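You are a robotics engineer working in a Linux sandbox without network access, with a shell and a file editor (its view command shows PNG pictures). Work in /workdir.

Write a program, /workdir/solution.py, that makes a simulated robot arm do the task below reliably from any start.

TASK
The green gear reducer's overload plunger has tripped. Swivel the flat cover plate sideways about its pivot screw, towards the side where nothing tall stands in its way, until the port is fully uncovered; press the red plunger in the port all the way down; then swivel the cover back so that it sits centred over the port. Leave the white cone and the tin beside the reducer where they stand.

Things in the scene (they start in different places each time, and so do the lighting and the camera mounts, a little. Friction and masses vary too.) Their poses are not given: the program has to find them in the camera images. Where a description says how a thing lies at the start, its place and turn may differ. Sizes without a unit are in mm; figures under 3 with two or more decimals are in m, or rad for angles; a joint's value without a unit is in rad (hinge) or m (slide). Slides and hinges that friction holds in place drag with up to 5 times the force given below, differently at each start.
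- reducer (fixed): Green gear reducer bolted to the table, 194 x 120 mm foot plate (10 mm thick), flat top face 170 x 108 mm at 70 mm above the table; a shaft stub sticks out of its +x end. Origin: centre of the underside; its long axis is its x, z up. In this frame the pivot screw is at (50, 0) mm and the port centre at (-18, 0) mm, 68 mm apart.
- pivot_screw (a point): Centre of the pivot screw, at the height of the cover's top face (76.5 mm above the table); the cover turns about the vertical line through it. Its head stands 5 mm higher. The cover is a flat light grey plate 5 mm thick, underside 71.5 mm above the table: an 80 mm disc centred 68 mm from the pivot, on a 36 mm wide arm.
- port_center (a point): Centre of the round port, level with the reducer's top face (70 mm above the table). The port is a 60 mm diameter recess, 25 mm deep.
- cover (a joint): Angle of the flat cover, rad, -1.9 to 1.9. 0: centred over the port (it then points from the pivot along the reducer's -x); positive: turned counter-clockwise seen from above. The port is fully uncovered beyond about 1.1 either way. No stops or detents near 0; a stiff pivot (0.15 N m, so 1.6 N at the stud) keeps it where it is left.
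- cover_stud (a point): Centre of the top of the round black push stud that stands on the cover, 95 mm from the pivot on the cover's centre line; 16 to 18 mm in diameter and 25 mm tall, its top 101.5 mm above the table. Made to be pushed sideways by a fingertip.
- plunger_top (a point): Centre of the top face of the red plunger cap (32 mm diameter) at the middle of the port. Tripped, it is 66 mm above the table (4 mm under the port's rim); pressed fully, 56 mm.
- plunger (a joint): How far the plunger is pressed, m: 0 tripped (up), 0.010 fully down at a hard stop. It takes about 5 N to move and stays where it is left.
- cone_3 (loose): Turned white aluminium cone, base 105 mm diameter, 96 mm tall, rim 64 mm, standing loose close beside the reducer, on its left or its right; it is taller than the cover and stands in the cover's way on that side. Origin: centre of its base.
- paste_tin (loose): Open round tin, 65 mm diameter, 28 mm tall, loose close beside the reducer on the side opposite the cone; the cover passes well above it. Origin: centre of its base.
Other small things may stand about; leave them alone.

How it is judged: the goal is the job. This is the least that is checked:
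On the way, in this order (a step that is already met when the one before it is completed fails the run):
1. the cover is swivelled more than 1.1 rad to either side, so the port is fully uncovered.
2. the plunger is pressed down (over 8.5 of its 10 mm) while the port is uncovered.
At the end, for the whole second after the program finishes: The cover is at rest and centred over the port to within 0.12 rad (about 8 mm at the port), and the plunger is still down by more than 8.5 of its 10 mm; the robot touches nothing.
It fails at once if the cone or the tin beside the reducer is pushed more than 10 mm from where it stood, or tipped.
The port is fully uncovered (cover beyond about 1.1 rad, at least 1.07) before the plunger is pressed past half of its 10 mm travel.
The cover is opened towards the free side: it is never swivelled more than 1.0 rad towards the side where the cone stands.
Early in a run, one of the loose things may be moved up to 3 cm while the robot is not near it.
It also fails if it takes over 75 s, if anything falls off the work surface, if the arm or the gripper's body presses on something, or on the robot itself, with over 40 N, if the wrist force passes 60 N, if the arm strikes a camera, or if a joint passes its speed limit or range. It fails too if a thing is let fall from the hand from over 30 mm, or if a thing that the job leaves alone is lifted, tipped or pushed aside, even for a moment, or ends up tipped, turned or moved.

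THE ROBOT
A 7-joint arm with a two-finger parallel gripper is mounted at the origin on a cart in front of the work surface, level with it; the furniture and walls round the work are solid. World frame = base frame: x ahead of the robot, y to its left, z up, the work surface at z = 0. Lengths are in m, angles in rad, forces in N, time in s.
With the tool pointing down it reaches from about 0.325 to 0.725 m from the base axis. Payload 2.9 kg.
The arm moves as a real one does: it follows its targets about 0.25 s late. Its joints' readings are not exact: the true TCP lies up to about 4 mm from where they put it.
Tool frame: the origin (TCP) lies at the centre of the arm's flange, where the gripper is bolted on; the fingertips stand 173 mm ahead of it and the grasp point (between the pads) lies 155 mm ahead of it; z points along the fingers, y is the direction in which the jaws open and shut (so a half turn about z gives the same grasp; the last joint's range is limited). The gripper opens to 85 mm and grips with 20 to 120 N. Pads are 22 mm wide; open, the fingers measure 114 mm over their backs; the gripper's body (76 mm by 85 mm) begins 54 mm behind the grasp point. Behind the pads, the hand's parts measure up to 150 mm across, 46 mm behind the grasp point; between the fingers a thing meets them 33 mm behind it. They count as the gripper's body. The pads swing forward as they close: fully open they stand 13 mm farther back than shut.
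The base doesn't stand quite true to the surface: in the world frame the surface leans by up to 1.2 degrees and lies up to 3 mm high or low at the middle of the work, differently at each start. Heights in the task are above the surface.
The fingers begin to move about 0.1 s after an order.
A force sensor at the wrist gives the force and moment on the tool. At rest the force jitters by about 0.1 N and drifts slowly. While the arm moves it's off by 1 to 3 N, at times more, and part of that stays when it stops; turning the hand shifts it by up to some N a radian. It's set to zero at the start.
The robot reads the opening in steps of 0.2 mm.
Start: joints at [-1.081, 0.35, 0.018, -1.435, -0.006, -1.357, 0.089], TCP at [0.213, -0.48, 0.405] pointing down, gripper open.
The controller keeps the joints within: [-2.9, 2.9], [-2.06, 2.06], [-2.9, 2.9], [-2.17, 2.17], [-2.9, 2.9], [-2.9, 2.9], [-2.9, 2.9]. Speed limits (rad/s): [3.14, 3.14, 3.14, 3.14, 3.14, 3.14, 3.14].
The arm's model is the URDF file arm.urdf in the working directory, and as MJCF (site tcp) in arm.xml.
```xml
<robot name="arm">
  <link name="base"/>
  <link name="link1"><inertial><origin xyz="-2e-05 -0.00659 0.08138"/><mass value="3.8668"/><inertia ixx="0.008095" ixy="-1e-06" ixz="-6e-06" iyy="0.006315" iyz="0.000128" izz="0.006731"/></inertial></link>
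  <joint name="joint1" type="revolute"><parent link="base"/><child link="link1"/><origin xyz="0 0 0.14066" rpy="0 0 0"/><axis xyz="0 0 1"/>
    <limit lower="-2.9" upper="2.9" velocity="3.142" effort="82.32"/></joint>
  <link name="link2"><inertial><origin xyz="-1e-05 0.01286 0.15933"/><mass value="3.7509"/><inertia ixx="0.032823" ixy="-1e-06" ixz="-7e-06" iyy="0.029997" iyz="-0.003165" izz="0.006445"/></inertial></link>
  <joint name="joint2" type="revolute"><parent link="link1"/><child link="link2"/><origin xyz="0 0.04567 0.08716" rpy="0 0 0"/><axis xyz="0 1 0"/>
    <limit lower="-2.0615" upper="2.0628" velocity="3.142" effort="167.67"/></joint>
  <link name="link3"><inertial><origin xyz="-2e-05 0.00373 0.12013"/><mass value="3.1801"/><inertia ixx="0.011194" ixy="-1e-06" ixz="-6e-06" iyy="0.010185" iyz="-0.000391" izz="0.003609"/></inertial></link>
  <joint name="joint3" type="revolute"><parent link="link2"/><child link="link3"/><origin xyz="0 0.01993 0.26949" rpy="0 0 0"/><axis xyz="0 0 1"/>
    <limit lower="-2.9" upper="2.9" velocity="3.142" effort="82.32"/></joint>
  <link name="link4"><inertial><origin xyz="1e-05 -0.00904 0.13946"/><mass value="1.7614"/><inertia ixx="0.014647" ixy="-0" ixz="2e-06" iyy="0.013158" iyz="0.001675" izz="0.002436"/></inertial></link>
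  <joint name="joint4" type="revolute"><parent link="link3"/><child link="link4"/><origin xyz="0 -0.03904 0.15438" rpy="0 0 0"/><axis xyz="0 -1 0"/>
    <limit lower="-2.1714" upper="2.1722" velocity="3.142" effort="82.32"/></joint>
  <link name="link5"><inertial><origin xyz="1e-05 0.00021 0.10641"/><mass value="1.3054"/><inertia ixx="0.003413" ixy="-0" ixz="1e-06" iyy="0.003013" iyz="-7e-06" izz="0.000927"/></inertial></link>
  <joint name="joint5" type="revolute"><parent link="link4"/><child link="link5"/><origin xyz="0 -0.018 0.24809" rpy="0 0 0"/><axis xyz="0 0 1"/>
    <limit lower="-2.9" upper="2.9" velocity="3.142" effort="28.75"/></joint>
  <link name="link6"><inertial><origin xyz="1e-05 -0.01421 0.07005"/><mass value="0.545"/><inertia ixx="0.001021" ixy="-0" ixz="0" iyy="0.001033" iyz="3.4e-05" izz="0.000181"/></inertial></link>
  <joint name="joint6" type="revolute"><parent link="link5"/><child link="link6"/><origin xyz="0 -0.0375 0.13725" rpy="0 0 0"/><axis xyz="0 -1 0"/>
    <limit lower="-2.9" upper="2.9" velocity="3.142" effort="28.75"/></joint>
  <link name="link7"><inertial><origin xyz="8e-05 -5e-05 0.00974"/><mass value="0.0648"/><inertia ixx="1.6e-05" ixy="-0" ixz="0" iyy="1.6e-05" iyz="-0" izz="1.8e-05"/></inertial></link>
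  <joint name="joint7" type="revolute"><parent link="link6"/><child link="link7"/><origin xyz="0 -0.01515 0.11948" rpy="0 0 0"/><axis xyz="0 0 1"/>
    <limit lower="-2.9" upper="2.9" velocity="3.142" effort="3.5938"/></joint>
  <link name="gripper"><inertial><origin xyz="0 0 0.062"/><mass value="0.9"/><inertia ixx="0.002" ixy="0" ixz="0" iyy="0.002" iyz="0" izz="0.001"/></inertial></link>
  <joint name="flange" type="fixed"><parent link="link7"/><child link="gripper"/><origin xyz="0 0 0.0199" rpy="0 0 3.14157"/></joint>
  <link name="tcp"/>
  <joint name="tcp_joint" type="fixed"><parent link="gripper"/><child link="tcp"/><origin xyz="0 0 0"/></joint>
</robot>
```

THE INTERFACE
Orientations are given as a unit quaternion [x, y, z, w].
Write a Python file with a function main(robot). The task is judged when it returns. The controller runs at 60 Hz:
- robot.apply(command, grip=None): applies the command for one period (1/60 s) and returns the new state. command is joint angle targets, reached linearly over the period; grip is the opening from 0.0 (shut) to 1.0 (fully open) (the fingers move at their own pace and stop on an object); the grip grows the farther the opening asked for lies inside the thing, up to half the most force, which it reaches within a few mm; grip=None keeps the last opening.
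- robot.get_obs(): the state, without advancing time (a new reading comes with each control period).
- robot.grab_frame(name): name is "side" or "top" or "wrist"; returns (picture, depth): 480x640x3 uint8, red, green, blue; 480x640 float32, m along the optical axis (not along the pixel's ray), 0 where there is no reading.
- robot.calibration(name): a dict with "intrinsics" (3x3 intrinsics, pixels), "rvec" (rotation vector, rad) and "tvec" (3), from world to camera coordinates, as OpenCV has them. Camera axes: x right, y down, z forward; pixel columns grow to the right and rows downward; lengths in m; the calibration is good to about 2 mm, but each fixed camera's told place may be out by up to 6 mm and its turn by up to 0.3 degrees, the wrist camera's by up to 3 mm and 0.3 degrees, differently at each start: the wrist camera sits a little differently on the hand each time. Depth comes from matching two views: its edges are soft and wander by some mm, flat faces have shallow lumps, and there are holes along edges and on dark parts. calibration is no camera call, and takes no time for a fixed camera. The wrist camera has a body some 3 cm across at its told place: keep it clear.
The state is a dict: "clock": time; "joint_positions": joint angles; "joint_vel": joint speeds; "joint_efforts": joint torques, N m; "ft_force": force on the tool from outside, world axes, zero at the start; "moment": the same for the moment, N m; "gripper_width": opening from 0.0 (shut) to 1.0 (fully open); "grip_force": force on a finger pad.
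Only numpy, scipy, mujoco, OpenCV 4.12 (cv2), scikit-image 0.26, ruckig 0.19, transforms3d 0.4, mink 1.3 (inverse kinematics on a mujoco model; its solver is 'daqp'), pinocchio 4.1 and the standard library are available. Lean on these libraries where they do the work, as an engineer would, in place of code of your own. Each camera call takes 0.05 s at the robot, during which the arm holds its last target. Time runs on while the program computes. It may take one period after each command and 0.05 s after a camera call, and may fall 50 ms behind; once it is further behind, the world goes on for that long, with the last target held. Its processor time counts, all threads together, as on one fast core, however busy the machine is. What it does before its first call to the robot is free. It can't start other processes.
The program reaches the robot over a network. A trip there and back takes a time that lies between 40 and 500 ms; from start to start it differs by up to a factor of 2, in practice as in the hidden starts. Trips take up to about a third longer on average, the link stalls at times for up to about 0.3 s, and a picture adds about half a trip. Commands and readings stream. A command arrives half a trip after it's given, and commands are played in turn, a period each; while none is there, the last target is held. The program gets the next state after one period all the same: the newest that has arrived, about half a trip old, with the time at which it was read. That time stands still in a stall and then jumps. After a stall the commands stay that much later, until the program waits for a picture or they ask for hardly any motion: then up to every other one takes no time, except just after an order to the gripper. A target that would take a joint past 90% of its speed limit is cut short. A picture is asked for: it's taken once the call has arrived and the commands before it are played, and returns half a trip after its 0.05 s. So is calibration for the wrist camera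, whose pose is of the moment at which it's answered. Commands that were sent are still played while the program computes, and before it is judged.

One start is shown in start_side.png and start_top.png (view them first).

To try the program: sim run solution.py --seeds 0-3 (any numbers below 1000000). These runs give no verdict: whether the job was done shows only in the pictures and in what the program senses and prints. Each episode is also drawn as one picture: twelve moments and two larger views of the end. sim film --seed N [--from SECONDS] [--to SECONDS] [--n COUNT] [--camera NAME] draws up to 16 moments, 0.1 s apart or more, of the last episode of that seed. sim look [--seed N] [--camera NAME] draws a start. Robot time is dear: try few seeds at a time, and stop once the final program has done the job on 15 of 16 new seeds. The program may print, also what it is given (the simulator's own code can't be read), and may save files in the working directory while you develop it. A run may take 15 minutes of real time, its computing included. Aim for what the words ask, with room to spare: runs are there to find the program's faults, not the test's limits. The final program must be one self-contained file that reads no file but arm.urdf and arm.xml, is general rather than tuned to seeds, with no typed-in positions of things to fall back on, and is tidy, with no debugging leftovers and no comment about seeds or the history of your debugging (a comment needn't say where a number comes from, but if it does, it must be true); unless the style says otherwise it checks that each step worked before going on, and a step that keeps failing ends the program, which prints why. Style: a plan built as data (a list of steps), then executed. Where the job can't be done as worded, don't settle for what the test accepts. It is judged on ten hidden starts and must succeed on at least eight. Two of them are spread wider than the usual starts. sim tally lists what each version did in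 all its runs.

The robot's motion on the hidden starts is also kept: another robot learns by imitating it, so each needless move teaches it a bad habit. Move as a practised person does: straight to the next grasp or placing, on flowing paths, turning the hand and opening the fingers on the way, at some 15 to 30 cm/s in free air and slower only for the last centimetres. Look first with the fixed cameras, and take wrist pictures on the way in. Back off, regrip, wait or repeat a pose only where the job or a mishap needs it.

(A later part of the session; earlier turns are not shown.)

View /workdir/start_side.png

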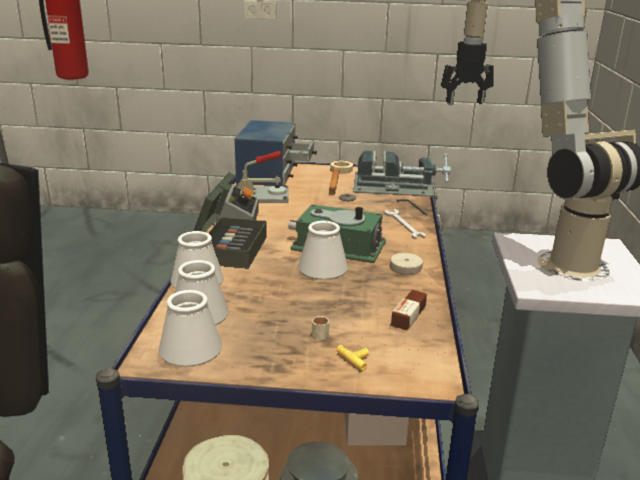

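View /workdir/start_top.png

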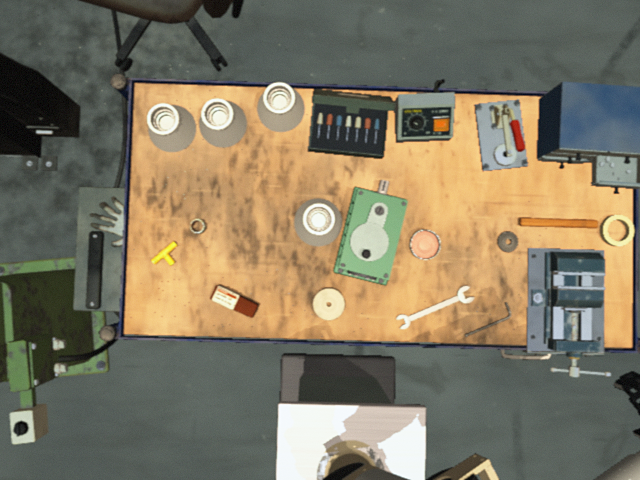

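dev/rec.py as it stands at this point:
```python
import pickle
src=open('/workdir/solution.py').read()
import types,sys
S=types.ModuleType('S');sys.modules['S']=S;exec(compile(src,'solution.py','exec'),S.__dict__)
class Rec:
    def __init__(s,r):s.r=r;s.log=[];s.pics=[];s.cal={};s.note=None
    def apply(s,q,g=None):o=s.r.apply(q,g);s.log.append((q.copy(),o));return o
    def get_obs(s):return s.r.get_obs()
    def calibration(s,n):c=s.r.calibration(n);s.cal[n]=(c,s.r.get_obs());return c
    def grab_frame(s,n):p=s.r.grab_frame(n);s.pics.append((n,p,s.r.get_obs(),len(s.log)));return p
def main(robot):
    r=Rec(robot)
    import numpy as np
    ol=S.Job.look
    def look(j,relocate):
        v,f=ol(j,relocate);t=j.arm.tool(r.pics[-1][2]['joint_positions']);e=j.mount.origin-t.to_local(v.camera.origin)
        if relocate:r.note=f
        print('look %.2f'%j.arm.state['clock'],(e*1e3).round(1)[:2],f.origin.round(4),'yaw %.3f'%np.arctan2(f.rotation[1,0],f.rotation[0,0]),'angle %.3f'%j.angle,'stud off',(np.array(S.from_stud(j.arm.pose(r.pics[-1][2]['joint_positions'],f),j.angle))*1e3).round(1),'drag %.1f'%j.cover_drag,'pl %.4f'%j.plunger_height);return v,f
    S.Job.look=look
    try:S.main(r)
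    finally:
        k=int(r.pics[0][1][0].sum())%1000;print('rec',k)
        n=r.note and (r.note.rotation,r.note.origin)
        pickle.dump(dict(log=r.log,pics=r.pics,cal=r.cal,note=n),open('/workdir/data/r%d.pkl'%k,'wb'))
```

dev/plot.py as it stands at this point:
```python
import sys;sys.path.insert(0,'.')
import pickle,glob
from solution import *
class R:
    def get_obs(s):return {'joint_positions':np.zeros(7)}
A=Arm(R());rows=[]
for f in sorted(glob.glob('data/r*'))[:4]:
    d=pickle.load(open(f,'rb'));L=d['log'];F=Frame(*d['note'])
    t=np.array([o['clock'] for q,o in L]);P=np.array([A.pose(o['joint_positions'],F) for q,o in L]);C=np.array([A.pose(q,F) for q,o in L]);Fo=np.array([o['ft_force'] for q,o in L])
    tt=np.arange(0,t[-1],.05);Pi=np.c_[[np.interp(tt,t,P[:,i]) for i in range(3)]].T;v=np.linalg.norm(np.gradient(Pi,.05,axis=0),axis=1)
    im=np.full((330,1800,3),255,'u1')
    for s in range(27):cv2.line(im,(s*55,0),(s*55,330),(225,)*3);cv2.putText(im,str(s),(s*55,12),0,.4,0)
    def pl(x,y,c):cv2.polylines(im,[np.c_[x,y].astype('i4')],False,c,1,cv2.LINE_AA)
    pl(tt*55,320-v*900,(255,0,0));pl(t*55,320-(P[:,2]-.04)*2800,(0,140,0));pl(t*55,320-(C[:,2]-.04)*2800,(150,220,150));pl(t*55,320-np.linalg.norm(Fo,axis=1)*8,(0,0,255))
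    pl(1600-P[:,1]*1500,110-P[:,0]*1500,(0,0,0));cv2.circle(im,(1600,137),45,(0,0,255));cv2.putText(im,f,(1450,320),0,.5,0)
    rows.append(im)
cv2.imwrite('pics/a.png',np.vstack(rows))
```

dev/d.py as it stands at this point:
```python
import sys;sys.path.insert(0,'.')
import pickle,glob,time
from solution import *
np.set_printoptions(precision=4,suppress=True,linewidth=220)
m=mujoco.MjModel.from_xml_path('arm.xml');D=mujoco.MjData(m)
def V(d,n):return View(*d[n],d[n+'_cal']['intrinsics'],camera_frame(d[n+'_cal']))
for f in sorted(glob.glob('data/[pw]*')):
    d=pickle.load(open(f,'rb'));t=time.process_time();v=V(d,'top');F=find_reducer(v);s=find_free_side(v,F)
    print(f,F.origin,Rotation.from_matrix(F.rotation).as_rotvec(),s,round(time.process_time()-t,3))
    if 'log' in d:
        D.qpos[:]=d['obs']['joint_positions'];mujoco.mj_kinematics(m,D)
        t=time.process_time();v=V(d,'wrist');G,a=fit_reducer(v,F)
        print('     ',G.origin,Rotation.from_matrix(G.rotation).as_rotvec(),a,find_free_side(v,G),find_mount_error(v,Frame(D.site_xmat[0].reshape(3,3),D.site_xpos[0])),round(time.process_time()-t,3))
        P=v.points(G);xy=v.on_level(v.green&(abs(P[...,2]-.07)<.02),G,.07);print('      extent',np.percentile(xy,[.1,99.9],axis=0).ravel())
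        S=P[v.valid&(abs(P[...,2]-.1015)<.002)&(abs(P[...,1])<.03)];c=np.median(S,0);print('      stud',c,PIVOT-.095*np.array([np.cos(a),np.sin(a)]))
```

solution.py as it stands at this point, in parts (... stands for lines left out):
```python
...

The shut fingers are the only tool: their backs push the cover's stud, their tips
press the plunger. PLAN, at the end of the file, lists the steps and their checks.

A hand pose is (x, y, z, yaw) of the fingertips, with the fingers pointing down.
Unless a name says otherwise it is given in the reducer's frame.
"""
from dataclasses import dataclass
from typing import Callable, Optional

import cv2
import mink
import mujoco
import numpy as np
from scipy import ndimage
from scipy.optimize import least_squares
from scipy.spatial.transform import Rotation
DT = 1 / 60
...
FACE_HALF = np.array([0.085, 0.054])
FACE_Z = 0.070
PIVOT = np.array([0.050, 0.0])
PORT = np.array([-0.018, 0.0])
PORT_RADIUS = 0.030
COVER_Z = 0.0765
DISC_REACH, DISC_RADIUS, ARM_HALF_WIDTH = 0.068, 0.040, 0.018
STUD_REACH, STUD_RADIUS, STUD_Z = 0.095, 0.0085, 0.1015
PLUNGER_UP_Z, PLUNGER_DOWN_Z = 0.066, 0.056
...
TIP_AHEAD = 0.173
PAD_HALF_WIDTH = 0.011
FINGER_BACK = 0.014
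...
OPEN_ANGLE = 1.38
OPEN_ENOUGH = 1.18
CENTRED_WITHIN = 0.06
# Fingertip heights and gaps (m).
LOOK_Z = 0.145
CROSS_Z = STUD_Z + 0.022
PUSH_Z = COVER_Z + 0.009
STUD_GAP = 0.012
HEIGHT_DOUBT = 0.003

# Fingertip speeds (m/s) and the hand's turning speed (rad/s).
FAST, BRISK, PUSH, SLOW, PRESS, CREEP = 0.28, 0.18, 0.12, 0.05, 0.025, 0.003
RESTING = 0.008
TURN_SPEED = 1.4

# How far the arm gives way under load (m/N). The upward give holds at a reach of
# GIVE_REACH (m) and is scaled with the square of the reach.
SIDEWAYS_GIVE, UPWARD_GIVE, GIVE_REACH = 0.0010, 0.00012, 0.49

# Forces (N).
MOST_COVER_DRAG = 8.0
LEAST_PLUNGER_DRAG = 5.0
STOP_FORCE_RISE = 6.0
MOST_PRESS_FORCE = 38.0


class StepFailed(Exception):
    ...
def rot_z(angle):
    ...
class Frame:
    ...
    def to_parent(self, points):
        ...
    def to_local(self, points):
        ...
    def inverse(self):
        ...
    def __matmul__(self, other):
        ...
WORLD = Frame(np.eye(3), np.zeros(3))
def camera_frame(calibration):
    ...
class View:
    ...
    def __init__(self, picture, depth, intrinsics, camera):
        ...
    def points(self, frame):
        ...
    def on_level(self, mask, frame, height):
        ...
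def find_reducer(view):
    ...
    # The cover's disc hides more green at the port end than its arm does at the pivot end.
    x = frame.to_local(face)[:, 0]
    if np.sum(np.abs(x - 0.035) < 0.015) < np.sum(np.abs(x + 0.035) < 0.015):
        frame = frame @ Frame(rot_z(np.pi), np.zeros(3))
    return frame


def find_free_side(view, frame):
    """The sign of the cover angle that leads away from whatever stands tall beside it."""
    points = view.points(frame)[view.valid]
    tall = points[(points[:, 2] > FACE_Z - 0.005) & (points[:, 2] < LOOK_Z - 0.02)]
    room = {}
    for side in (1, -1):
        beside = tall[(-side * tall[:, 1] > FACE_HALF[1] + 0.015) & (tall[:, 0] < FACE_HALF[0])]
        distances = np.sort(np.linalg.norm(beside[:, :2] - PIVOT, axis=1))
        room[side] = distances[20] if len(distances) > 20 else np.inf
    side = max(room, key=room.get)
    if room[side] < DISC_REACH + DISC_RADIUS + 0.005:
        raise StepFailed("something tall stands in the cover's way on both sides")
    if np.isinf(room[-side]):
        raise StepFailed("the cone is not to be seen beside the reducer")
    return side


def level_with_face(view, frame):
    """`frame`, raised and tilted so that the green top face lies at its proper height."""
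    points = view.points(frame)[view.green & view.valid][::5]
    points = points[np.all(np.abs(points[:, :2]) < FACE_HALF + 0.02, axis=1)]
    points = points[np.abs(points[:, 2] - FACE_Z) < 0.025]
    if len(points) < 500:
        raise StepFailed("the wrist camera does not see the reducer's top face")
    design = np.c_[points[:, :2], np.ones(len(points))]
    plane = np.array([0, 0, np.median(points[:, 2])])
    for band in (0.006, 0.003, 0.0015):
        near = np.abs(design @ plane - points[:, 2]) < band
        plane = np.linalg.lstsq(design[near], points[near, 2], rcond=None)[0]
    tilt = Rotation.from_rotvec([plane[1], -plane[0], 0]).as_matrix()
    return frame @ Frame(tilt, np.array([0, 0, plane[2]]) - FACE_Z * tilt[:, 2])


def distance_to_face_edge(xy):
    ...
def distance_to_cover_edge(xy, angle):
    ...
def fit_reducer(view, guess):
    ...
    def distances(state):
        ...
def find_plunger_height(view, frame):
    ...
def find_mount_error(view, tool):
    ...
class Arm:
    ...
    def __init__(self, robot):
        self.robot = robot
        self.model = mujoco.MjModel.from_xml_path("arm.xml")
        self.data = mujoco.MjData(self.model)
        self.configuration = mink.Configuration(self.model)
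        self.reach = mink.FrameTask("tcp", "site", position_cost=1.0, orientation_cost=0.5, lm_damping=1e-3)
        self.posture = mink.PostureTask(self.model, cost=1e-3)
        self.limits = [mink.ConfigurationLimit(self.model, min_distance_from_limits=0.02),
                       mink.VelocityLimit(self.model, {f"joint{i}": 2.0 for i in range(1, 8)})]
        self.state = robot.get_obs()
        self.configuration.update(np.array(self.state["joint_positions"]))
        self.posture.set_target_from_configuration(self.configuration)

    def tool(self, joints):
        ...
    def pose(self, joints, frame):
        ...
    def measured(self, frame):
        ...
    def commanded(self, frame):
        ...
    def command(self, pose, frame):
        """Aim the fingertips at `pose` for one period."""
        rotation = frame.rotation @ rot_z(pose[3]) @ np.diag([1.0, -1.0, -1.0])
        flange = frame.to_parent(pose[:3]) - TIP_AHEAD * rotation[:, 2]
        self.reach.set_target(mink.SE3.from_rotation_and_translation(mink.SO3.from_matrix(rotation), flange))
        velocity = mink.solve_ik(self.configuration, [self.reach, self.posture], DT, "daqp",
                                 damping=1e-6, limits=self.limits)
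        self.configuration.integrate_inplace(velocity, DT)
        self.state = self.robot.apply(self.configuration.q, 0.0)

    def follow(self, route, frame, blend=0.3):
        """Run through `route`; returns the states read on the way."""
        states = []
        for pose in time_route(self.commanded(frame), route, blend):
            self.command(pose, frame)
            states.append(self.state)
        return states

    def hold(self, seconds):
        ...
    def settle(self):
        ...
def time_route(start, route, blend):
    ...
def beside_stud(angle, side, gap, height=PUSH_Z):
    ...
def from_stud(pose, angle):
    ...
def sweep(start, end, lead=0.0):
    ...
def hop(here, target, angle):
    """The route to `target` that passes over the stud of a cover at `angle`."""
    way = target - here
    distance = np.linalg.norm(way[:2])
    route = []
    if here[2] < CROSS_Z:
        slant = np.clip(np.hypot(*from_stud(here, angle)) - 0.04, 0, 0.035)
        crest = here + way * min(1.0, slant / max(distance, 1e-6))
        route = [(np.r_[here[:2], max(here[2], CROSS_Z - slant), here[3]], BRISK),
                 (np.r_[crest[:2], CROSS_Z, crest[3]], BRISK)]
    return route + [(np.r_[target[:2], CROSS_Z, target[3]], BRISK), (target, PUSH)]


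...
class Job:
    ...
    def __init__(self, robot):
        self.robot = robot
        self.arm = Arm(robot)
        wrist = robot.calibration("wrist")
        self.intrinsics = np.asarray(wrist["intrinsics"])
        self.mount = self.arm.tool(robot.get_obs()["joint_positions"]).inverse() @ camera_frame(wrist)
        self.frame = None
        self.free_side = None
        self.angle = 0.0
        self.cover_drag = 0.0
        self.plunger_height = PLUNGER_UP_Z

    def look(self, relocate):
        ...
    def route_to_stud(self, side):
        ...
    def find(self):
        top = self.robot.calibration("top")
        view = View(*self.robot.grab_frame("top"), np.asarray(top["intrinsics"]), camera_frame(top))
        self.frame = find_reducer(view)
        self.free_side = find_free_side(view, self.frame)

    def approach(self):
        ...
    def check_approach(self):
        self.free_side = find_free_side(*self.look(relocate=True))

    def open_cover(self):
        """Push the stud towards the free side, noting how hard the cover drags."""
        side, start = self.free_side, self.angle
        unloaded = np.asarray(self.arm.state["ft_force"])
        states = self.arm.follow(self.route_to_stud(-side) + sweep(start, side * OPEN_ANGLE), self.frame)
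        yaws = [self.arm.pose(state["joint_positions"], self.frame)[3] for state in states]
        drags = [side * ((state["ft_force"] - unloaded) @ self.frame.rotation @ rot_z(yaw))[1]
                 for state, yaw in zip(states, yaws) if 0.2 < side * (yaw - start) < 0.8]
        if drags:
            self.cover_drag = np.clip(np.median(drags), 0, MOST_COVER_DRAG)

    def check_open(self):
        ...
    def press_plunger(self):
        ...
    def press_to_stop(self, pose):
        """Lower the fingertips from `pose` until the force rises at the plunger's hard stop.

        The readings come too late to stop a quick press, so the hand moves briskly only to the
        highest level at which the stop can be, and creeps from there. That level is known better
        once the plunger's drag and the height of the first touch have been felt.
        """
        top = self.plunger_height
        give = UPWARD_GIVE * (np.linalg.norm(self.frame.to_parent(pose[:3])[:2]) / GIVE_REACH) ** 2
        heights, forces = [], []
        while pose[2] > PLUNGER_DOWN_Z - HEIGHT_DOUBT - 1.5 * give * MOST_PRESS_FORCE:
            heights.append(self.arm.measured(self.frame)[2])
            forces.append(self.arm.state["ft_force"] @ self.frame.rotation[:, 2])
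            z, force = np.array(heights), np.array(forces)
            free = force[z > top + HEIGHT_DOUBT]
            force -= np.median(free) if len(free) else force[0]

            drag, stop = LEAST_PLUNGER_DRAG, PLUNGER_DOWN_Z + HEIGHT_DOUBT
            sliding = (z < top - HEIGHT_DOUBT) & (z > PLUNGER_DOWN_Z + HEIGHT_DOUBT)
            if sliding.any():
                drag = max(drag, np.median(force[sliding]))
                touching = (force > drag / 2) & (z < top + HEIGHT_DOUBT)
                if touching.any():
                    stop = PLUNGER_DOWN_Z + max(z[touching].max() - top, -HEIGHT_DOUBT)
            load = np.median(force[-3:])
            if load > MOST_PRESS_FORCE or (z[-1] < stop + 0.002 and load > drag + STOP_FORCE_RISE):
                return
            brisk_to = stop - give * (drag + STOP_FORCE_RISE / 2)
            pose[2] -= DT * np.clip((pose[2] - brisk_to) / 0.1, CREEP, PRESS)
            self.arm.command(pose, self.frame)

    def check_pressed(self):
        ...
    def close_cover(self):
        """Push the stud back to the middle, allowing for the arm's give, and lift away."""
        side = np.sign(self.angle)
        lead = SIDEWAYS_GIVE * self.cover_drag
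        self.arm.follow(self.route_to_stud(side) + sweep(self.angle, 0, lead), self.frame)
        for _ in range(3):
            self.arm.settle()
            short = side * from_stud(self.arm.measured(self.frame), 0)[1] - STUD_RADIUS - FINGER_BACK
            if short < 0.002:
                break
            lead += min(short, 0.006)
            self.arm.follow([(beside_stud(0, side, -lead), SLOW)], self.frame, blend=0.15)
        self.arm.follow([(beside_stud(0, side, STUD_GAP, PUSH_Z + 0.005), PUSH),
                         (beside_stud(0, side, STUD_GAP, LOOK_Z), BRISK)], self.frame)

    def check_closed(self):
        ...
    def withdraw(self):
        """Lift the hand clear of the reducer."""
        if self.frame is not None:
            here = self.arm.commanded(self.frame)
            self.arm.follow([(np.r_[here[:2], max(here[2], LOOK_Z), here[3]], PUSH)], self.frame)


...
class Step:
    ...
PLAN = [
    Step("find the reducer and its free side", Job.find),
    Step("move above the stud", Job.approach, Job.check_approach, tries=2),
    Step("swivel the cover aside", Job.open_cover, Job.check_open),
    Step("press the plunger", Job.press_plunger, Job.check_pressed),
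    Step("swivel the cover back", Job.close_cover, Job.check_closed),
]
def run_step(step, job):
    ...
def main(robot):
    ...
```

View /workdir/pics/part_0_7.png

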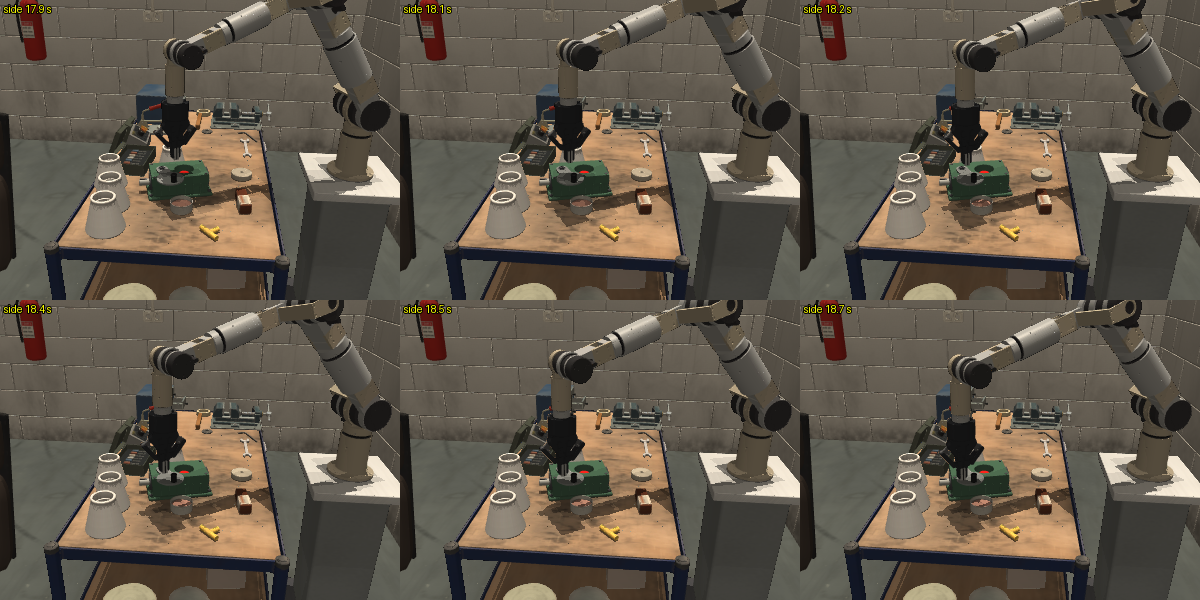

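```bash
cd /workdir; python - <<'E'
s=open('solution.py').read()
def R(a,b):
    global s
    assert s.count(a)==1,a
    s=s.replace(a,b)
a=s.index("def find_free_side");b=s.index("def level_with_face")
s=s[:a]+'''def find_room(view, frame):
    """For each sign of the cover's angle, the distance from the pivot to the nearest tall thing."""
    points = view.points(frame)[view.valid]
    tall = points[(points[:, 2] > FACE_Z - 0.005) & (points[:, 2] < CROSS_Z) & (points[:, 0] < FACE_HALF[0])]
    room = {}
    for side in (1, -1):
        beside = tall[-side * tall[:, 1] > FACE_HALF[1] + 0.015]
        distances = np.sort(np.linalg.norm(beside[:, :2] - PIVOT, axis=1))
        room[side] = distances[STRAY_POINTS] if len(distances) > STRAY_POINTS else np.inf
    return room


'''+s[b:]
R("# Forces (N).","# So many depth points may be noise rather than a thing.\nSTRAY_POINTS = 20\n\n# Forces (N).")
R("""        self.free_side = find_free_side(view, self.frame)
""","""        room = find_room(view, self.frame)
        if min(room.values()) > 2 * STUD_REACH:
            raise StepFailed("the cone is not to be seen beside the reducer")
        self.free_side = max(room, key=room.get)
""")
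R("""        self.free_side = find_free_side(*self.look(relocate=True))
""","""        if find_room(*self.look(relocate=True))[self.free_side] < DISC_REACH + DISC_RADIUS:
            raise StepFailed("something tall stands in the cover's way on both sides")
""")
R("self.cover_drag = np.clip(np.median(drags), 0, MOST_COVER_DRAG)","self.cover_drag = np.clip(np.median(drags), self.cover_drag, MOST_COVER_DRAG)")
R("        self.plunger_height = PLUNGER_UP_Z\n","        self.plunger_drag = LEAST_PLUNGER_DRAG\n        self.plunger_height = PLUNGER_UP_Z\n")
R("drag, stop = LEAST_PLUNGER_DRAG,","drag, stop = self.plunger_drag,")
R("""STOP_FORCE_RISE):
                return
""","""STOP_FORCE_RISE):
                self.plunger_drag = load  # should the plunger have stuck short, the next press is firmer
                return
""")
R("""            states.append(self.state)
        return states""","""            states.append(self.state)
            if np.linalg.norm(self.commanded(frame)[:3] - pose[:3]) > 0.006:
                raise StepFailed("the path leaves the arm's reach")
        return states""")
R('''        if self.frame is not None:
            here = self.arm.commanded(self.frame)
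            self.arm.follow([(np.r_[here[:2], max(here[2], LOOK_Z), here[3]], PUSH)], self.frame)
''','''        here = self.arm.commanded(WORLD)
        if here[2] < CROSS_Z:
            with suppress(StepFailed):
                self.arm.follow([(np.r_[here[:2], LOOK_Z, here[3]], PUSH)], WORLD)
''')
R("from dataclasses import","from contextlib import suppress\nfrom dataclasses import")
open('solution.py','w').write(s)
E
cat > dev/kin.py <<'E'
import sys;sys.path.insert(0,'.')
from solution import *
import itertools,glob,pickle
class Fake:
    def __init__(s):s.q=np.array([-1.081,0.35,0.018,-1.435,-0.006,-1.357,0.089]);s.Q=[s.q]
    def get_obs(s):return dict(joint_positions=s.q,joint_vel=np.zeros(7),ft_force=np.zeros(3),clock=0)
    def apply(s,q,g):s.q=q.copy();s.Q.append(s.q);return s.get_obs()
    def calibration(s,n):return dict(intrinsics=np.eye(3),rvec=np.zeros(3),tvec=np.zeros(3))
worst=np.zeros(7);vm=0
for x,y,yaw,side in itertools.product((.41,.66),(-.2,0,.32),(-1.,0,1.),(1,-1)):
    r=Fake();j=Job(r);j.frame=Frame(rot_z(yaw),np.array([x,y,0]));j.free_side=side
    try:
        j.approach();j.open_cover();j.angle=side*1.38;j.press_plunger();j.close_cover()
    except StepFailed as e:print(x,y,yaw,side,e,j.arm.commanded(WORLD).round(3),r.q.round(2));continue
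    Q=np.array(r.Q);worst=np.maximum(worst,abs(Q).max(0));vm=max(vm,abs(np.diff(Q,axis=0)).max()*60)
print(worst,vm)
def V(d,n):return View(*d[n],d[n+'_cal']['intrinsics'],camera_frame(d[n+'_cal']))
for f in sorted(glob.glob('data/[pw]*')):
    d=pickle.load(open(f,'rb'));v=V(d,'top');F=find_reducer(v);print(f,{k:round(float(x),3) for k,x in find_room(v,F).items()},end=' ')
    if 'log' in d:v=V(d,'wrist');print({k:round(float(x),3) for k,x in find_room(v,fit_reducer(v,F)[0]).items()},end='')
    print()
E
python dev/kin.py
```

```text
0.66 -0.2 -1.0 -1 the path leaves the arm's reach [ 0.761 -0.198  0.121 -2.381] [-0.23  1.23  0.38 -0.13 -0.37 -1.78  2.2 ]
0.66 -0.2 1.0 1 the path leaves the arm's reach [ 0.766 -0.198  0.12   2.379] [-0.33  1.19  0.97 -0.25 -0.9  -1.8  -2.5 ]
0.66 0.32 -1.0 -1 the path leaves the arm's reach [ 0.706  0.369  0.084 -2.063] [ 0.48  1.25  0.57 -0.18 -0.55 -1.74  2.64]
0.66 0.32 0 -1 the path leaves the arm's reach [ 0.689  0.38   0.121 -1.381] [ 0.52  1.22  0.52 -0.14 -0.5  -1.79  1.97]
0.66 0.32 1.0 1 the path leaves the arm's reach [0.727 0.313 0.121 2.379] [ 0.32  1.18  0.99 -0.27 -0.92 -1.8  -1.83]
[1.14748081 1.15731223 1.09772212 2.1514     0.63929391 1.70855322
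 2.88      ] 1.921799559281556
data/p0_97.pkl {1: 0.093, -1: 0.533} 
data/p1_161.pkl {1: 0.093, -1: inf} 
data/p2_372.pkl {1: 0.096, -1: inf} 
data/p3_361.pkl {1: 0.372, -1: 0.093} 
data/p4_463.pkl {1: 0.09, -1: 0.262} 
data/p5_767.pkl {1: 0.273, -1: 0.095} 
data/p6_870.pkl {1: 0.51, -1: 0.093} 
data/p7_573.pkl {1: 0.097, -1: inf} 
data/w161.pkl {1: 0.093, -1: inf} {1: 0.09, -1: 0.283}
data/w361.pkl {1: 0.372, -1: 0.093} {1: inf, -1: 0.09}
data/w372.pkl {1: 0.096, -1: inf} {1: 0.092, -1: 0.27}
data/w97.pkl {1: 0.093, -1: 0.533} {1: 0.091, -1: 0.268}
```

```bash
cd /workdir; sim run solution.py --seeds 100-107
```

```text
seed 100: ran (16.84 s, 0.05 s of it while the program computed)
  peaks (forces smoothed over 0.04 s; joint_speed as a share of its limit): {'wrist_N': 23.89, 'joint_speed': 0.73}
  printed:
    Done: plunger down 10.0 mm, cover -0.015 rad from centre.
seed 101: ran (17.53 s, 0.06 s of it while the program computed)
  peaks (forces smoothed over 0.04 s; joint_speed as a share of its limit): {'wrist_N': 26.59, 'joint_speed': 0.64}
  printed:
    Done: plunger down 10.0 mm, cover -0.029 rad from centre.
seed 102: ran (17.23 s, 0.1 s of it while the program computed)
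  peaks (forces smoothed over 0.04 s; joint_speed as a share of its limit): {'wrist_N': 22.82, 'joint_speed': 0.41}
  printed:
    Done: plunger down 10.0 mm, cover +0.019 rad from centre.
seed 103: ran (16.01 s, 0.11 s of it while the program computed)
  peaks (forces smoothed over 0.04 s; joint_speed as a share of its limit): {'wrist_N': 17.85, 'joint_speed': 0.47}
  printed:
    Done: plunger down 9.9 mm, cover +0.038 rad from centre.
seed 104: ran (16.68 s, 0.1 s of it while the program computed)
  peaks (forces smoothed over 0.04 s; joint_speed as a share of its limit): {'wrist_N': 23.21, 'joint_speed': 0.57}
  printed:
    Done: plunger down 10.0 mm, cover -0.028 rad from centre.
seed 105: ran (16.67 s)
  peaks (forces smoothed over 0.04 s; joint_speed as a share of its limit): {'wrist_N': 20.34, 'joint_speed': 0.41}
  printed:
    Done: plunger down 10.1 mm, cover +0.014 rad from centre.
seed 106: ran (16.81 s, 0.05 s of it while the program computed)
  peaks (forces smoothed over 0.04 s; joint_speed as a share of its limit): {'wrist_N': 20.74, 'joint_speed': 0.43}
  printed:
    Done: plunger down 10.0 mm, cover +0.013 rad from centre.
seed 107: ran (16.34 s, 0.05 s of it while the program computed)
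  peaks (forces smoothed over 0.04 s; joint_speed as a share of its limit): {'wrist_N': 17.89, 'joint_speed': 0.46}
  printed:
    Done: plunger down 10.1 mm, cover +0.038 rad from centre.
seed 100 drawn, picture: /workdir/pics/film_29_100.png
seed 101 drawn, picture: /workdir/pics/film_29_101.png
seed 102 drawn, picture: /workdir/pics/film_29_102.png
seed 103 drawn, picture: /workdir/pics/film_29_103.png
seed 104 drawn, picture: /workdir/pics/film_29_104.png
seed 105 drawn, picture: /workdir/pics/film_29_105.png
seed 106 drawn, picture: /workdir/pics/film_29_106.png
seed 107 drawn, picture: /workdir/pics/film_29_107.png
8 run
```

```bash
cd /workdir; rm data/r*; sim run dev/rec.py --seeds 100,101 | grep -v look; cat > dev/v.py <<'E'
import sys;sys.path.insert(0,'.')
import pickle,glob
from solution import *
np.set_printoptions(precision=2,suppress=True,linewidth=220)
for f in sorted(glob.glob('data/r*')):
    d=pickle.load(open(f,'rb'));L=d['log'];V=np.array([o['joint_vel'] for q,o in L]);Q=np.array([q for q,o in L])
    print(f,abs(V).max(0),abs(np.diff(Q,axis=0)).max(0)*60);i,j=np.unravel_index(abs(V).argmax(),V.shape)
    for k in range(i-26,i+10):print(k,'%.3f'%L[k][1]['clock'],'%.2f'%((Q[k,j]-Q[k-1,j])*60),'%.3f'%L[k][1]['joint_positions'][j],V[k],L[k][1]['ft_force'])
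E
python dev/v.py
```

View /workdir/pics/film_29_100.png

```text
seed 100: ran (16.91 s, 0.12 s of it while the program computed)
  peaks (forces smoothed over 0.04 s; joint_speed as a share of its limit): {'wrist_N': 23.89, 'joint_speed': 0.73}
  printed:
    Done: plunger down 10.0 mm, cover -0.015 rad from centre.
    rec 434
seed 101: ran (17.61 s, 0.17 s of it while the program computed)
  peaks (forces smoothed over 0.04 s; joint_speed as a share of its limit): {'wrist_N': 26.6, 'joint_speed': 0.64}
  printed:
    Done: plunger down 10.0 mm, cover -0.029 rad from centre.
    rec 892
seed 100 drawn, picture: /workdir/pics/film_31_100.png
seed 101 drawn, picture: /workdir/pics/film_31_101.png
2 run
data/r434.pkl [0.42 0.27 0.27 0.26 0.25 0.44 2.28] [0.43 0.3  0.3  0.32 0.32 0.48 1.52]
737 13.125 1.51 0.016 [ 0.29 -0.11 -0.07 -0.11  0.09  0.04  1.38] [-0.43 -2.47  0.12]
738 13.142 1.51 0.039 [ 0.3  -0.1  -0.07 -0.11  0.09  0.04  1.39] [ 0.32 -2.11  0.47]
739 13.150 1.52 0.051 [ 0.3  -0.1  -0.07 -0.11  0.08  0.04  1.4 ] [ 0.39 -2.29 -0.21]
740 13.167 1.52 0.074 [ 0.3  -0.1  -0.07 -0.1   0.08  0.03  1.41] [-0.55 -2.2  -0.34]
741 13.192 1.52 0.109 [ 0.3  -0.09 -0.06 -0.09  0.08  0.03  1.43] [-1.61 -1.68 -0.62]
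742 13.208 1.52 0.132 [ 0.3  -0.08 -0.06 -0.09  0.07  0.03  1.44] [-1.61 -1.93 -0.56]
743 13.217 1.52 0.144 [ 0.31 -0.08 -0.06 -0.08  0.07  0.03  1.44] [-1.28 -2.22 -0.65]
744 13.233 1.52 0.168 [ 0.31 -0.07 -0.06 -0.08  0.07  0.03  1.45] [-2.14 -1.95  0.71]
745 13.250 1.52 0.192 [ 0.31 -0.07 -0.06 -0.07  0.06  0.02  1.46] [-2.25 -2.54  0.95]
746 13.275 1.52 0.228 [ 0.31 -0.06 -0.06 -0.06  0.05  0.02  1.47] [-2.08 -1.43  0.83]
747 13.283 1.51 0.240 [ 0.31 -0.05 -0.06 -0.05  0.05  0.02  1.47] [-1.21 -1.88  0.53]
748 13.300 1.51 0.264 [ 0.32 -0.05 -0.06 -0.05  0.05  0.02  1.48] [-1.52 -1.84  0.06]
749 13.317 1.50 0.288 [ 0.32 -0.04 -0.06 -0.04  0.04  0.02  1.48] [-1.85 -1.96 -0.46]
750 13.333 1.48 0.313 [ 0.32 -0.04 -0.06 -0.04  0.04  0.01  1.49] [-1.88 -2.2  -1.41]
751 13.342 1.45 0.325 [ 0.32 -0.03 -0.06 -0.03  0.04  0.01  1.49] [-1.39 -2.29 -0.88]
752 13.358 1.40 0.350 [ 0.33 -0.03 -0.06 -0.02  0.03  0.01  1.5 ] [-1.9  -1.81 -0.41]
753 13.392 1.33 0.399 [ 0.33 -0.01 -0.06 -0.01  0.02  0.01  1.51] [-2.13 -0.37  0.06]
754 13.400 1.26 0.411 [ 0.33 -0.01 -0.06 -0.01  0.02  0.01  1.51] [-1.82 -0.35  0.75]
755 13.417 1.17 0.436 [ 0.33 -0.   -0.06  0.    0.02  0.    1.51] [-1.84 -0.23  1.24]
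756 13.417 1.08 0.436 [ 0.33 -0.   -0.06  0.    0.02  0.    1.51] [-1.84 -0.23  1.24]
757 13.433 0.99 0.461 [ 0.34  0.   -0.06  0.    0.01  0.01  1.51] [-1.82 -0.56  1.22]
758 13.467 0.90 0.511 [ 0.34 -0.   -0.07  0.01  0.    0.01  1.52] [-0.37 -1.39  2.06]
759 13.483 0.82 0.536 [ 0.34 -0.   -0.07  0.   -0.    0.01  1.51] [ 0.52 -1.83  1.55]
760 13.500 0.75 0.561 [ 0.35 -0.   -0.08  0.   -0.    0.02  1.5 ] [ 0.44 -1.14  1.46]
761 13.508 0.69 0.573 [ 0.34  0.   -0.08  0.   -0.    0.02  1.52] [ 1.24 -1.16  1.77]
762 13.525 0.65 0.600 [ 0.35  0.   -0.08  0.   -0.    0.02  1.74] [ 1.78 -2.02  1.54]
763 13.542 0.63 0.634 [ 0.35  0.   -0.09  0.    0.    0.01  2.28] [ 3.22 -1.53  1.71]
764 13.567 0.61 0.673 [ 0.35  0.01 -0.1   0.03  0.01 -0.    1.45] [ 3.17 -1.24 -0.19]
765 13.583 0.60 0.697 [ 0.35  0.02 -0.1   0.05  0.    0.    1.45] [ 2.38 -2.52 -0.13]
766 13.600 0.59 0.720 [ 0.35  0.04 -0.09  0.06  0.   -0.    1.43] [ 1.92 -2.02 -0.79]
767 13.617 0.57 0.744 [ 0.34  0.05 -0.1   0.07  0.   -0.    1.4 ] [ 1.55 -2.2  -1.03]
768 13.633 0.54 0.766 [ 0.34  0.05 -0.1   0.08  0.   -0.    1.37] [ 2.42 -0.51 -0.04]
769 13.642 0.50 0.778 [ 0.33  0.06 -0.1   0.08  0.   -0.    1.35] [ 1.03 -1.1  -0.01]
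770 13.658 0.46 0.799 [ 0.33  0.06 -0.1   0.09  0.   -0.    1.3 ] [ 0.51 -1.3  -0.51]
771 13.692 0.40 0.841 [ 0.31  0.06 -0.1   0.09  0.   -0.    1.22] [ 0.77 -3.24  0.15]
772 13.692 0.34 0.841 [ 0.31  0.06 -0.1   0.09  0.   -0.    1.22] [ 0.77 -3.24  0.15]
data/r892.pkl [0.42 0.27 0.34 0.48 0.23 0.41 1.75] [1.61 1.18 2.   1.99 0.94 2.   1.38]
256 4.925 1.37 0.116 [ 0.13  0.02 -0.04 -0.06 -0.    0.07  0.29] [-0.37 -0.54 -0.49]
257 4.942 1.37 0.121 [ 0.14  0.01 -0.05 -0.06 -0.    0.07  0.34] [-0.46 -0.89 -0.12]
258 4.958 1.37 0.128 [ 0.15  0.   -0.06 -0.06  0.    0.07  0.4 ] [-0.29 -0.93 -0.09]
259 4.967 1.37 0.131 [ 0.16 -0.   -0.06 -0.06 -0.    0.07  0.43] [-0.34 -1.09  0.13]
260 4.975 1.37 0.135 [ 0.17 -0.   -0.07 -0.06 -0.    0.06  0.46] [-0.45 -0.7  -0.15]
261 4.992 1.37 0.143 [ 0.19 -0.01 -0.09 -0.05 -0.12  0.02  0.51] [-0.17 -1.81  1.16]
262 5.017 1.36 0.158 [ 0.19 -0.01 -0.11 -0.03 -0.23 -0.    0.64] [-0.09 -3.36  2.81]
263 5.033 1.36 0.169 [ 0.2   0.   -0.12 -0.03 -0.12  0.01  0.64] [ 0.61 -4.79  2.44]
264 5.058 1.36 0.187 [ 0.21  0.   -0.14 -0.04 -0.01  0.03  0.82] [ 0.65 -4.54  3.66]
265 5.075 1.36 0.200 [ 0.23  0.   -0.14 -0.05  0.01  0.03  0.82] [ 1.11 -5.03  3.58]
266 5.092 1.35 0.214 [ 0.26  0.   -0.14 -0.04 -0.    0.03  0.82] [ 0.76 -5.41  3.77]
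267 5.108 1.35 0.228 [ 0.27 -0.   -0.14 -0.04  0.    0.03  0.79] [-0.06 -5.09  4.68]
268 5.125 1.35 0.240 [ 0.28  0.   -0.14 -0.04  0.    0.03  0.68] [-1.01 -4.45  3.69]
269 5.142 1.34 0.254 [ 0.3  -0.   -0.16 -0.03  0.04  0.02  1.05] [-0.99 -5.17  3.7 ]
270 5.158 1.34 0.272 [ 0.3   0.   -0.16 -0.03  0.07  0.03  1.07] [-1.07 -5.24  4.01]
271 5.175 1.33 0.290 [ 0.31  0.   -0.16 -0.02  0.07  0.03  1.1 ] [-1.71 -4.33  3.59]
272 5.183 1.33 0.299 [ 0.32  0.   -0.17 -0.02  0.07  0.03  1.12] [-1.4  -4.68  3.44]
273 5.200 1.32 0.317 [ 0.33  0.   -0.17 -0.02  0.08  0.03  1.15] [-1.87 -4.86  3.56]
274 5.217 1.32 0.337 [ 0.33 -0.   -0.18 -0.01  0.08  0.02  1.17] [-2.39 -4.99  2.29]
275 5.233 1.31 0.356 [ 0.34  0.   -0.18 -0.01  0.08  0.02  1.2 ] [-1.36 -4.4   2.82]
276 5.250 1.31 0.376 [ 0.35  0.   -0.18  0.    0.08  0.01  1.22] [-1.44 -4.54  3.65]
277 5.267 1.30 0.396 [ 0.36 -0.   -0.19  0.    0.08  0.02  1.25] [-1.49 -4.91  3.97]
278 5.283 1.30 0.417 [ 0.36 -0.   -0.19 -0.    0.08  0.02  1.26] [-1.05 -4.08  3.72]
279 5.308 1.29 0.448 [ 0.37 -0.   -0.2   0.    0.08  0.03  1.27] [-0.37 -4.01  3.95]
280 5.325 1.29 0.470 [ 0.37 -0.   -0.2   0.    0.07  0.03  1.35] [-0.22 -4.23  3.81]
281 5.333 1.28 0.481 [ 0.38 -0.   -0.2   0.    0.07  0.03  1.4 ] [ 0.27 -3.6   3.44]
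282 5.350 1.27 0.507 [ 0.38 -0.   -0.2   0.    0.07  0.03  1.75] [ 0.74 -4.53  3.45]
283 5.367 1.27 0.536 [ 0.38 -0.   -0.21 -0.    0.07  0.03  1.18] [ 0.8  -4.04  2.71]
284 5.383 1.26 0.558 [ 0.38  0.01 -0.21  0.02  0.08  0.03  1.33] [ 1.81 -4.71  2.19]
285 5.408 1.25 0.591 [ 0.39  0.01 -0.22  0.05  0.09  0.03  1.33] [ 2.6  -5.38  1.18]
286 5.425 1.25 0.613 [ 0.39  0.02 -0.22  0.07  0.08 -0.01  1.34] [ 1.23 -4.26 -0.37]
287 5.442 1.24 0.635 [ 0.4   0.04 -0.22  0.08  0.09 -0.01  1.34] [ 0.73 -5.2  -1.32]
288 5.458 1.23 0.657 [ 0.4   0.05 -0.23  0.09  0.09 -0.01  1.35] [ 0.75 -5.8  -1.3 ]
289 5.467 1.23 0.668 [ 0.4   0.05 -0.23  0.1   0.08 -0.02  1.35] [ 0.32 -5.52 -1.45]
290 5.483 1.22 0.690 [ 0.4   0.06 -0.23  0.11  0.09 -0.04  1.35] [ 1.75 -5.48 -2.26]
291 5.500 1.21 0.712 [ 0.4   0.06 -0.24  0.12  0.1  -0.01  1.34] [ 1.02 -5.44 -2.16]
```

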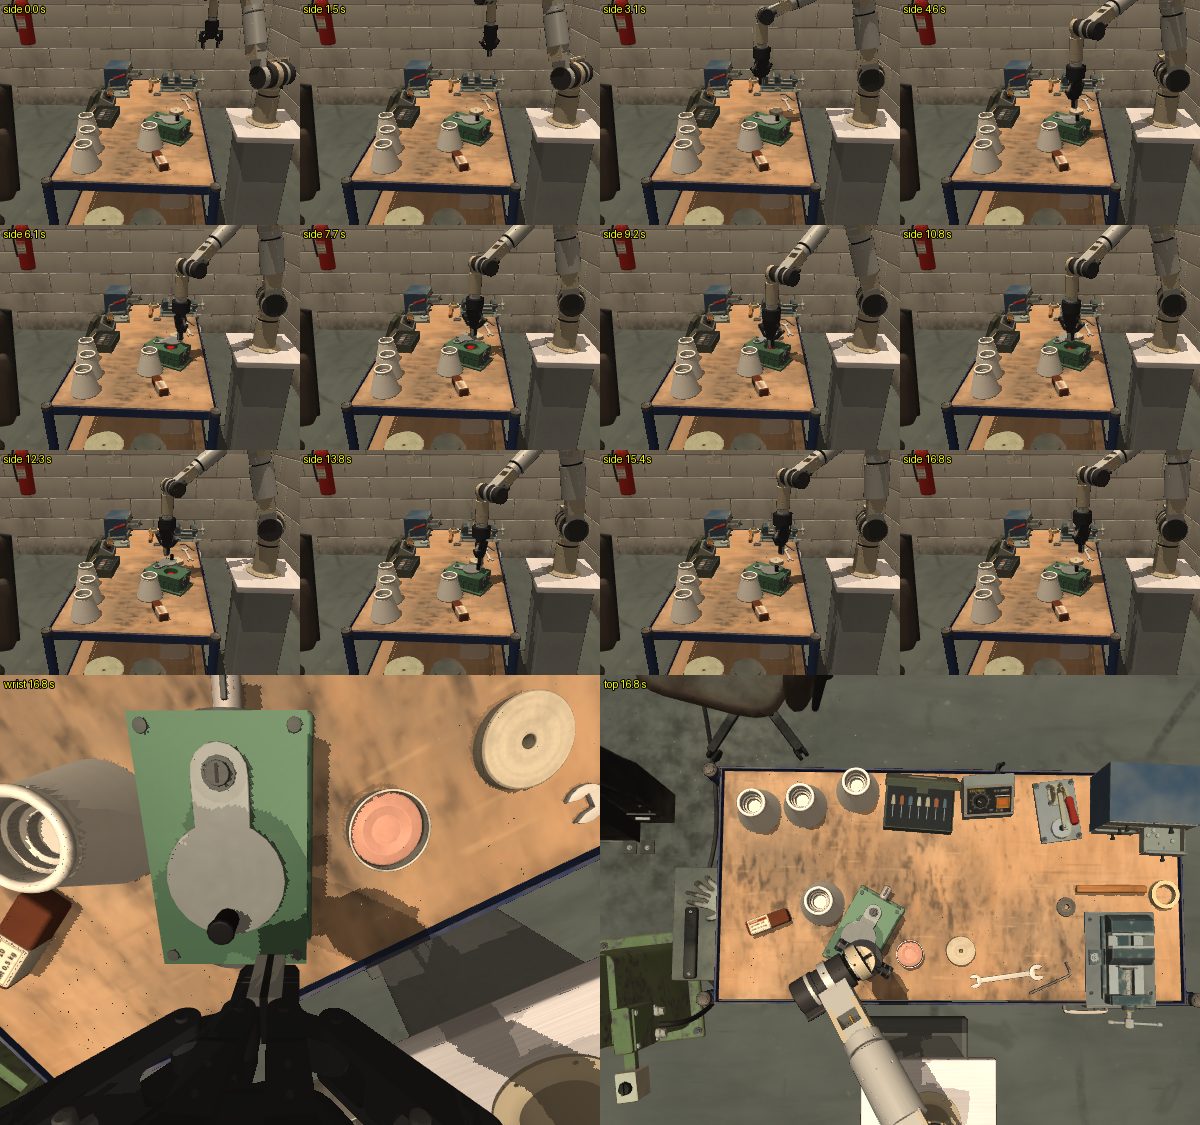

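```bash
cd /workdir; cat > dev/j.py <<'E'
import pickle,glob,numpy as np
for f in sorted(glob.glob('data/r*')):
    d=pickle.load(open(f,'rb'));Q=np.array([q for q,o in d['log']]);a=abs(np.diff(Q,2,axis=0)).max(1)*60
    print(f,[p[3] for p in d['pics']],[(int(i),round(float(a[i]),2)) for i in np.flatnonzero(a>.2)])
E
python dev/j.py; python - <<'E'
s=open('solution.py').read()
def R(a,b):
    global s
    assert s.count(a)==1,a
    s=s.replace(a,b)
R("and the hand's turning speed (rad/s).","and the hand's turning and tilting speeds (rad/s).")
R("FAST, BRISK, PUSH, SLOW, PRESS, CREEP = 0.28, 0.18, 0.12, 0.05, 0.025, 0.003","FAST, BRISK, NEAR, PUSH, SLOW, PRESS, CREEP = 0.28, 0.18, 0.12, 0.09, 0.05, 0.025, 0.003")
R("TURN_SPEED = 1.4\n","TURN_SPEED, TILT_SPEED = 1.2, 0.08\n")
R("(target, PUSH)]","(target, NEAR)]")
R("PUSH_Z + 0.005), PUSH)","PUSH_Z + 0.005), NEAR)")
R("here[3]], PUSH)], WORLD","here[3]], NEAR)], WORLD")
R("""        self.posture.set_target_from_configuration(self.configuration)
""","""        self.posture.set_target_from_configuration(self.configuration)
        self.pointing = self.tool(self.configuration.q).rotation[:, 2]
""")
R('''for one period."""
        rotation = frame.rotation @ rot_z(pose[3]) @ np.diag([1.0, -1.0, -1.0])
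''','''for one period; the hand eases into the frame's tilt."""
        rotation = frame.rotation @ rot_z(pose[3]) @ np.diag([1.0, -1.0, -1.0])
        lean = np.cross(rotation[:, 2], self.pointing)
        lean -= lean * min(1.0, TILT_SPEED * DT / max(np.linalg.norm(lean), 1e-9))
        rotation = Rotation.from_rotvec(lean).as_matrix() @ rotation
        self.pointing = rotation[:, 2]
''')
open('solution.py','w').write(s)
E
rm data/r*; sim run dev/rec.py --seeds 100,101 | grep -v look; python dev/j.py; sed -i 's/\*55/*80/g;s/range(27)/range(18)/' dev/plot.py; python dev/plot.py
```

View /workdir/pics/a.png

```text
data/r434.pkl [0, 233, 386, 674, 870] [(231, 0.35), (232, 0.34), (384, 0.24), (385, 0.24)]
data/r892.pkl [0, 189, 346, 646, 883] [(187, 2.0), (188, 2.98), (189, 0.49), (190, 0.24), (344, 0.29), (345, 0.29)]
seed 100: ran (17.73 s, 0.23 s of it while the program computed)
  peaks (forces smoothed over 0.04 s; joint_speed as a share of its limit): {'wrist_N': 23.99, 'joint_speed': 0.52}
  printed:
    Done: plunger down 10.0 mm, cover -0.024 rad from centre.
    rec 434
seed 101: ran (18.38 s, 0.12 s of it while the program computed)
  peaks (forces smoothed over 0.04 s; joint_speed as a share of its limit): {'wrist_N': 26.76, 'joint_speed': 0.51}
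  printed:
    Done: plunger down 10.1 mm, cover -0.028 rad from centre.
    rec 892
seed 100 drawn, picture: /workdir/pics/film_33_100.png
seed 101 drawn, picture: /workdir/pics/film_33_101.png
2 run
data/r434.pkl [0, 233, 405, 695, 911] []
data/r892.pkl [0, 189, 367, 673, 931] []
```

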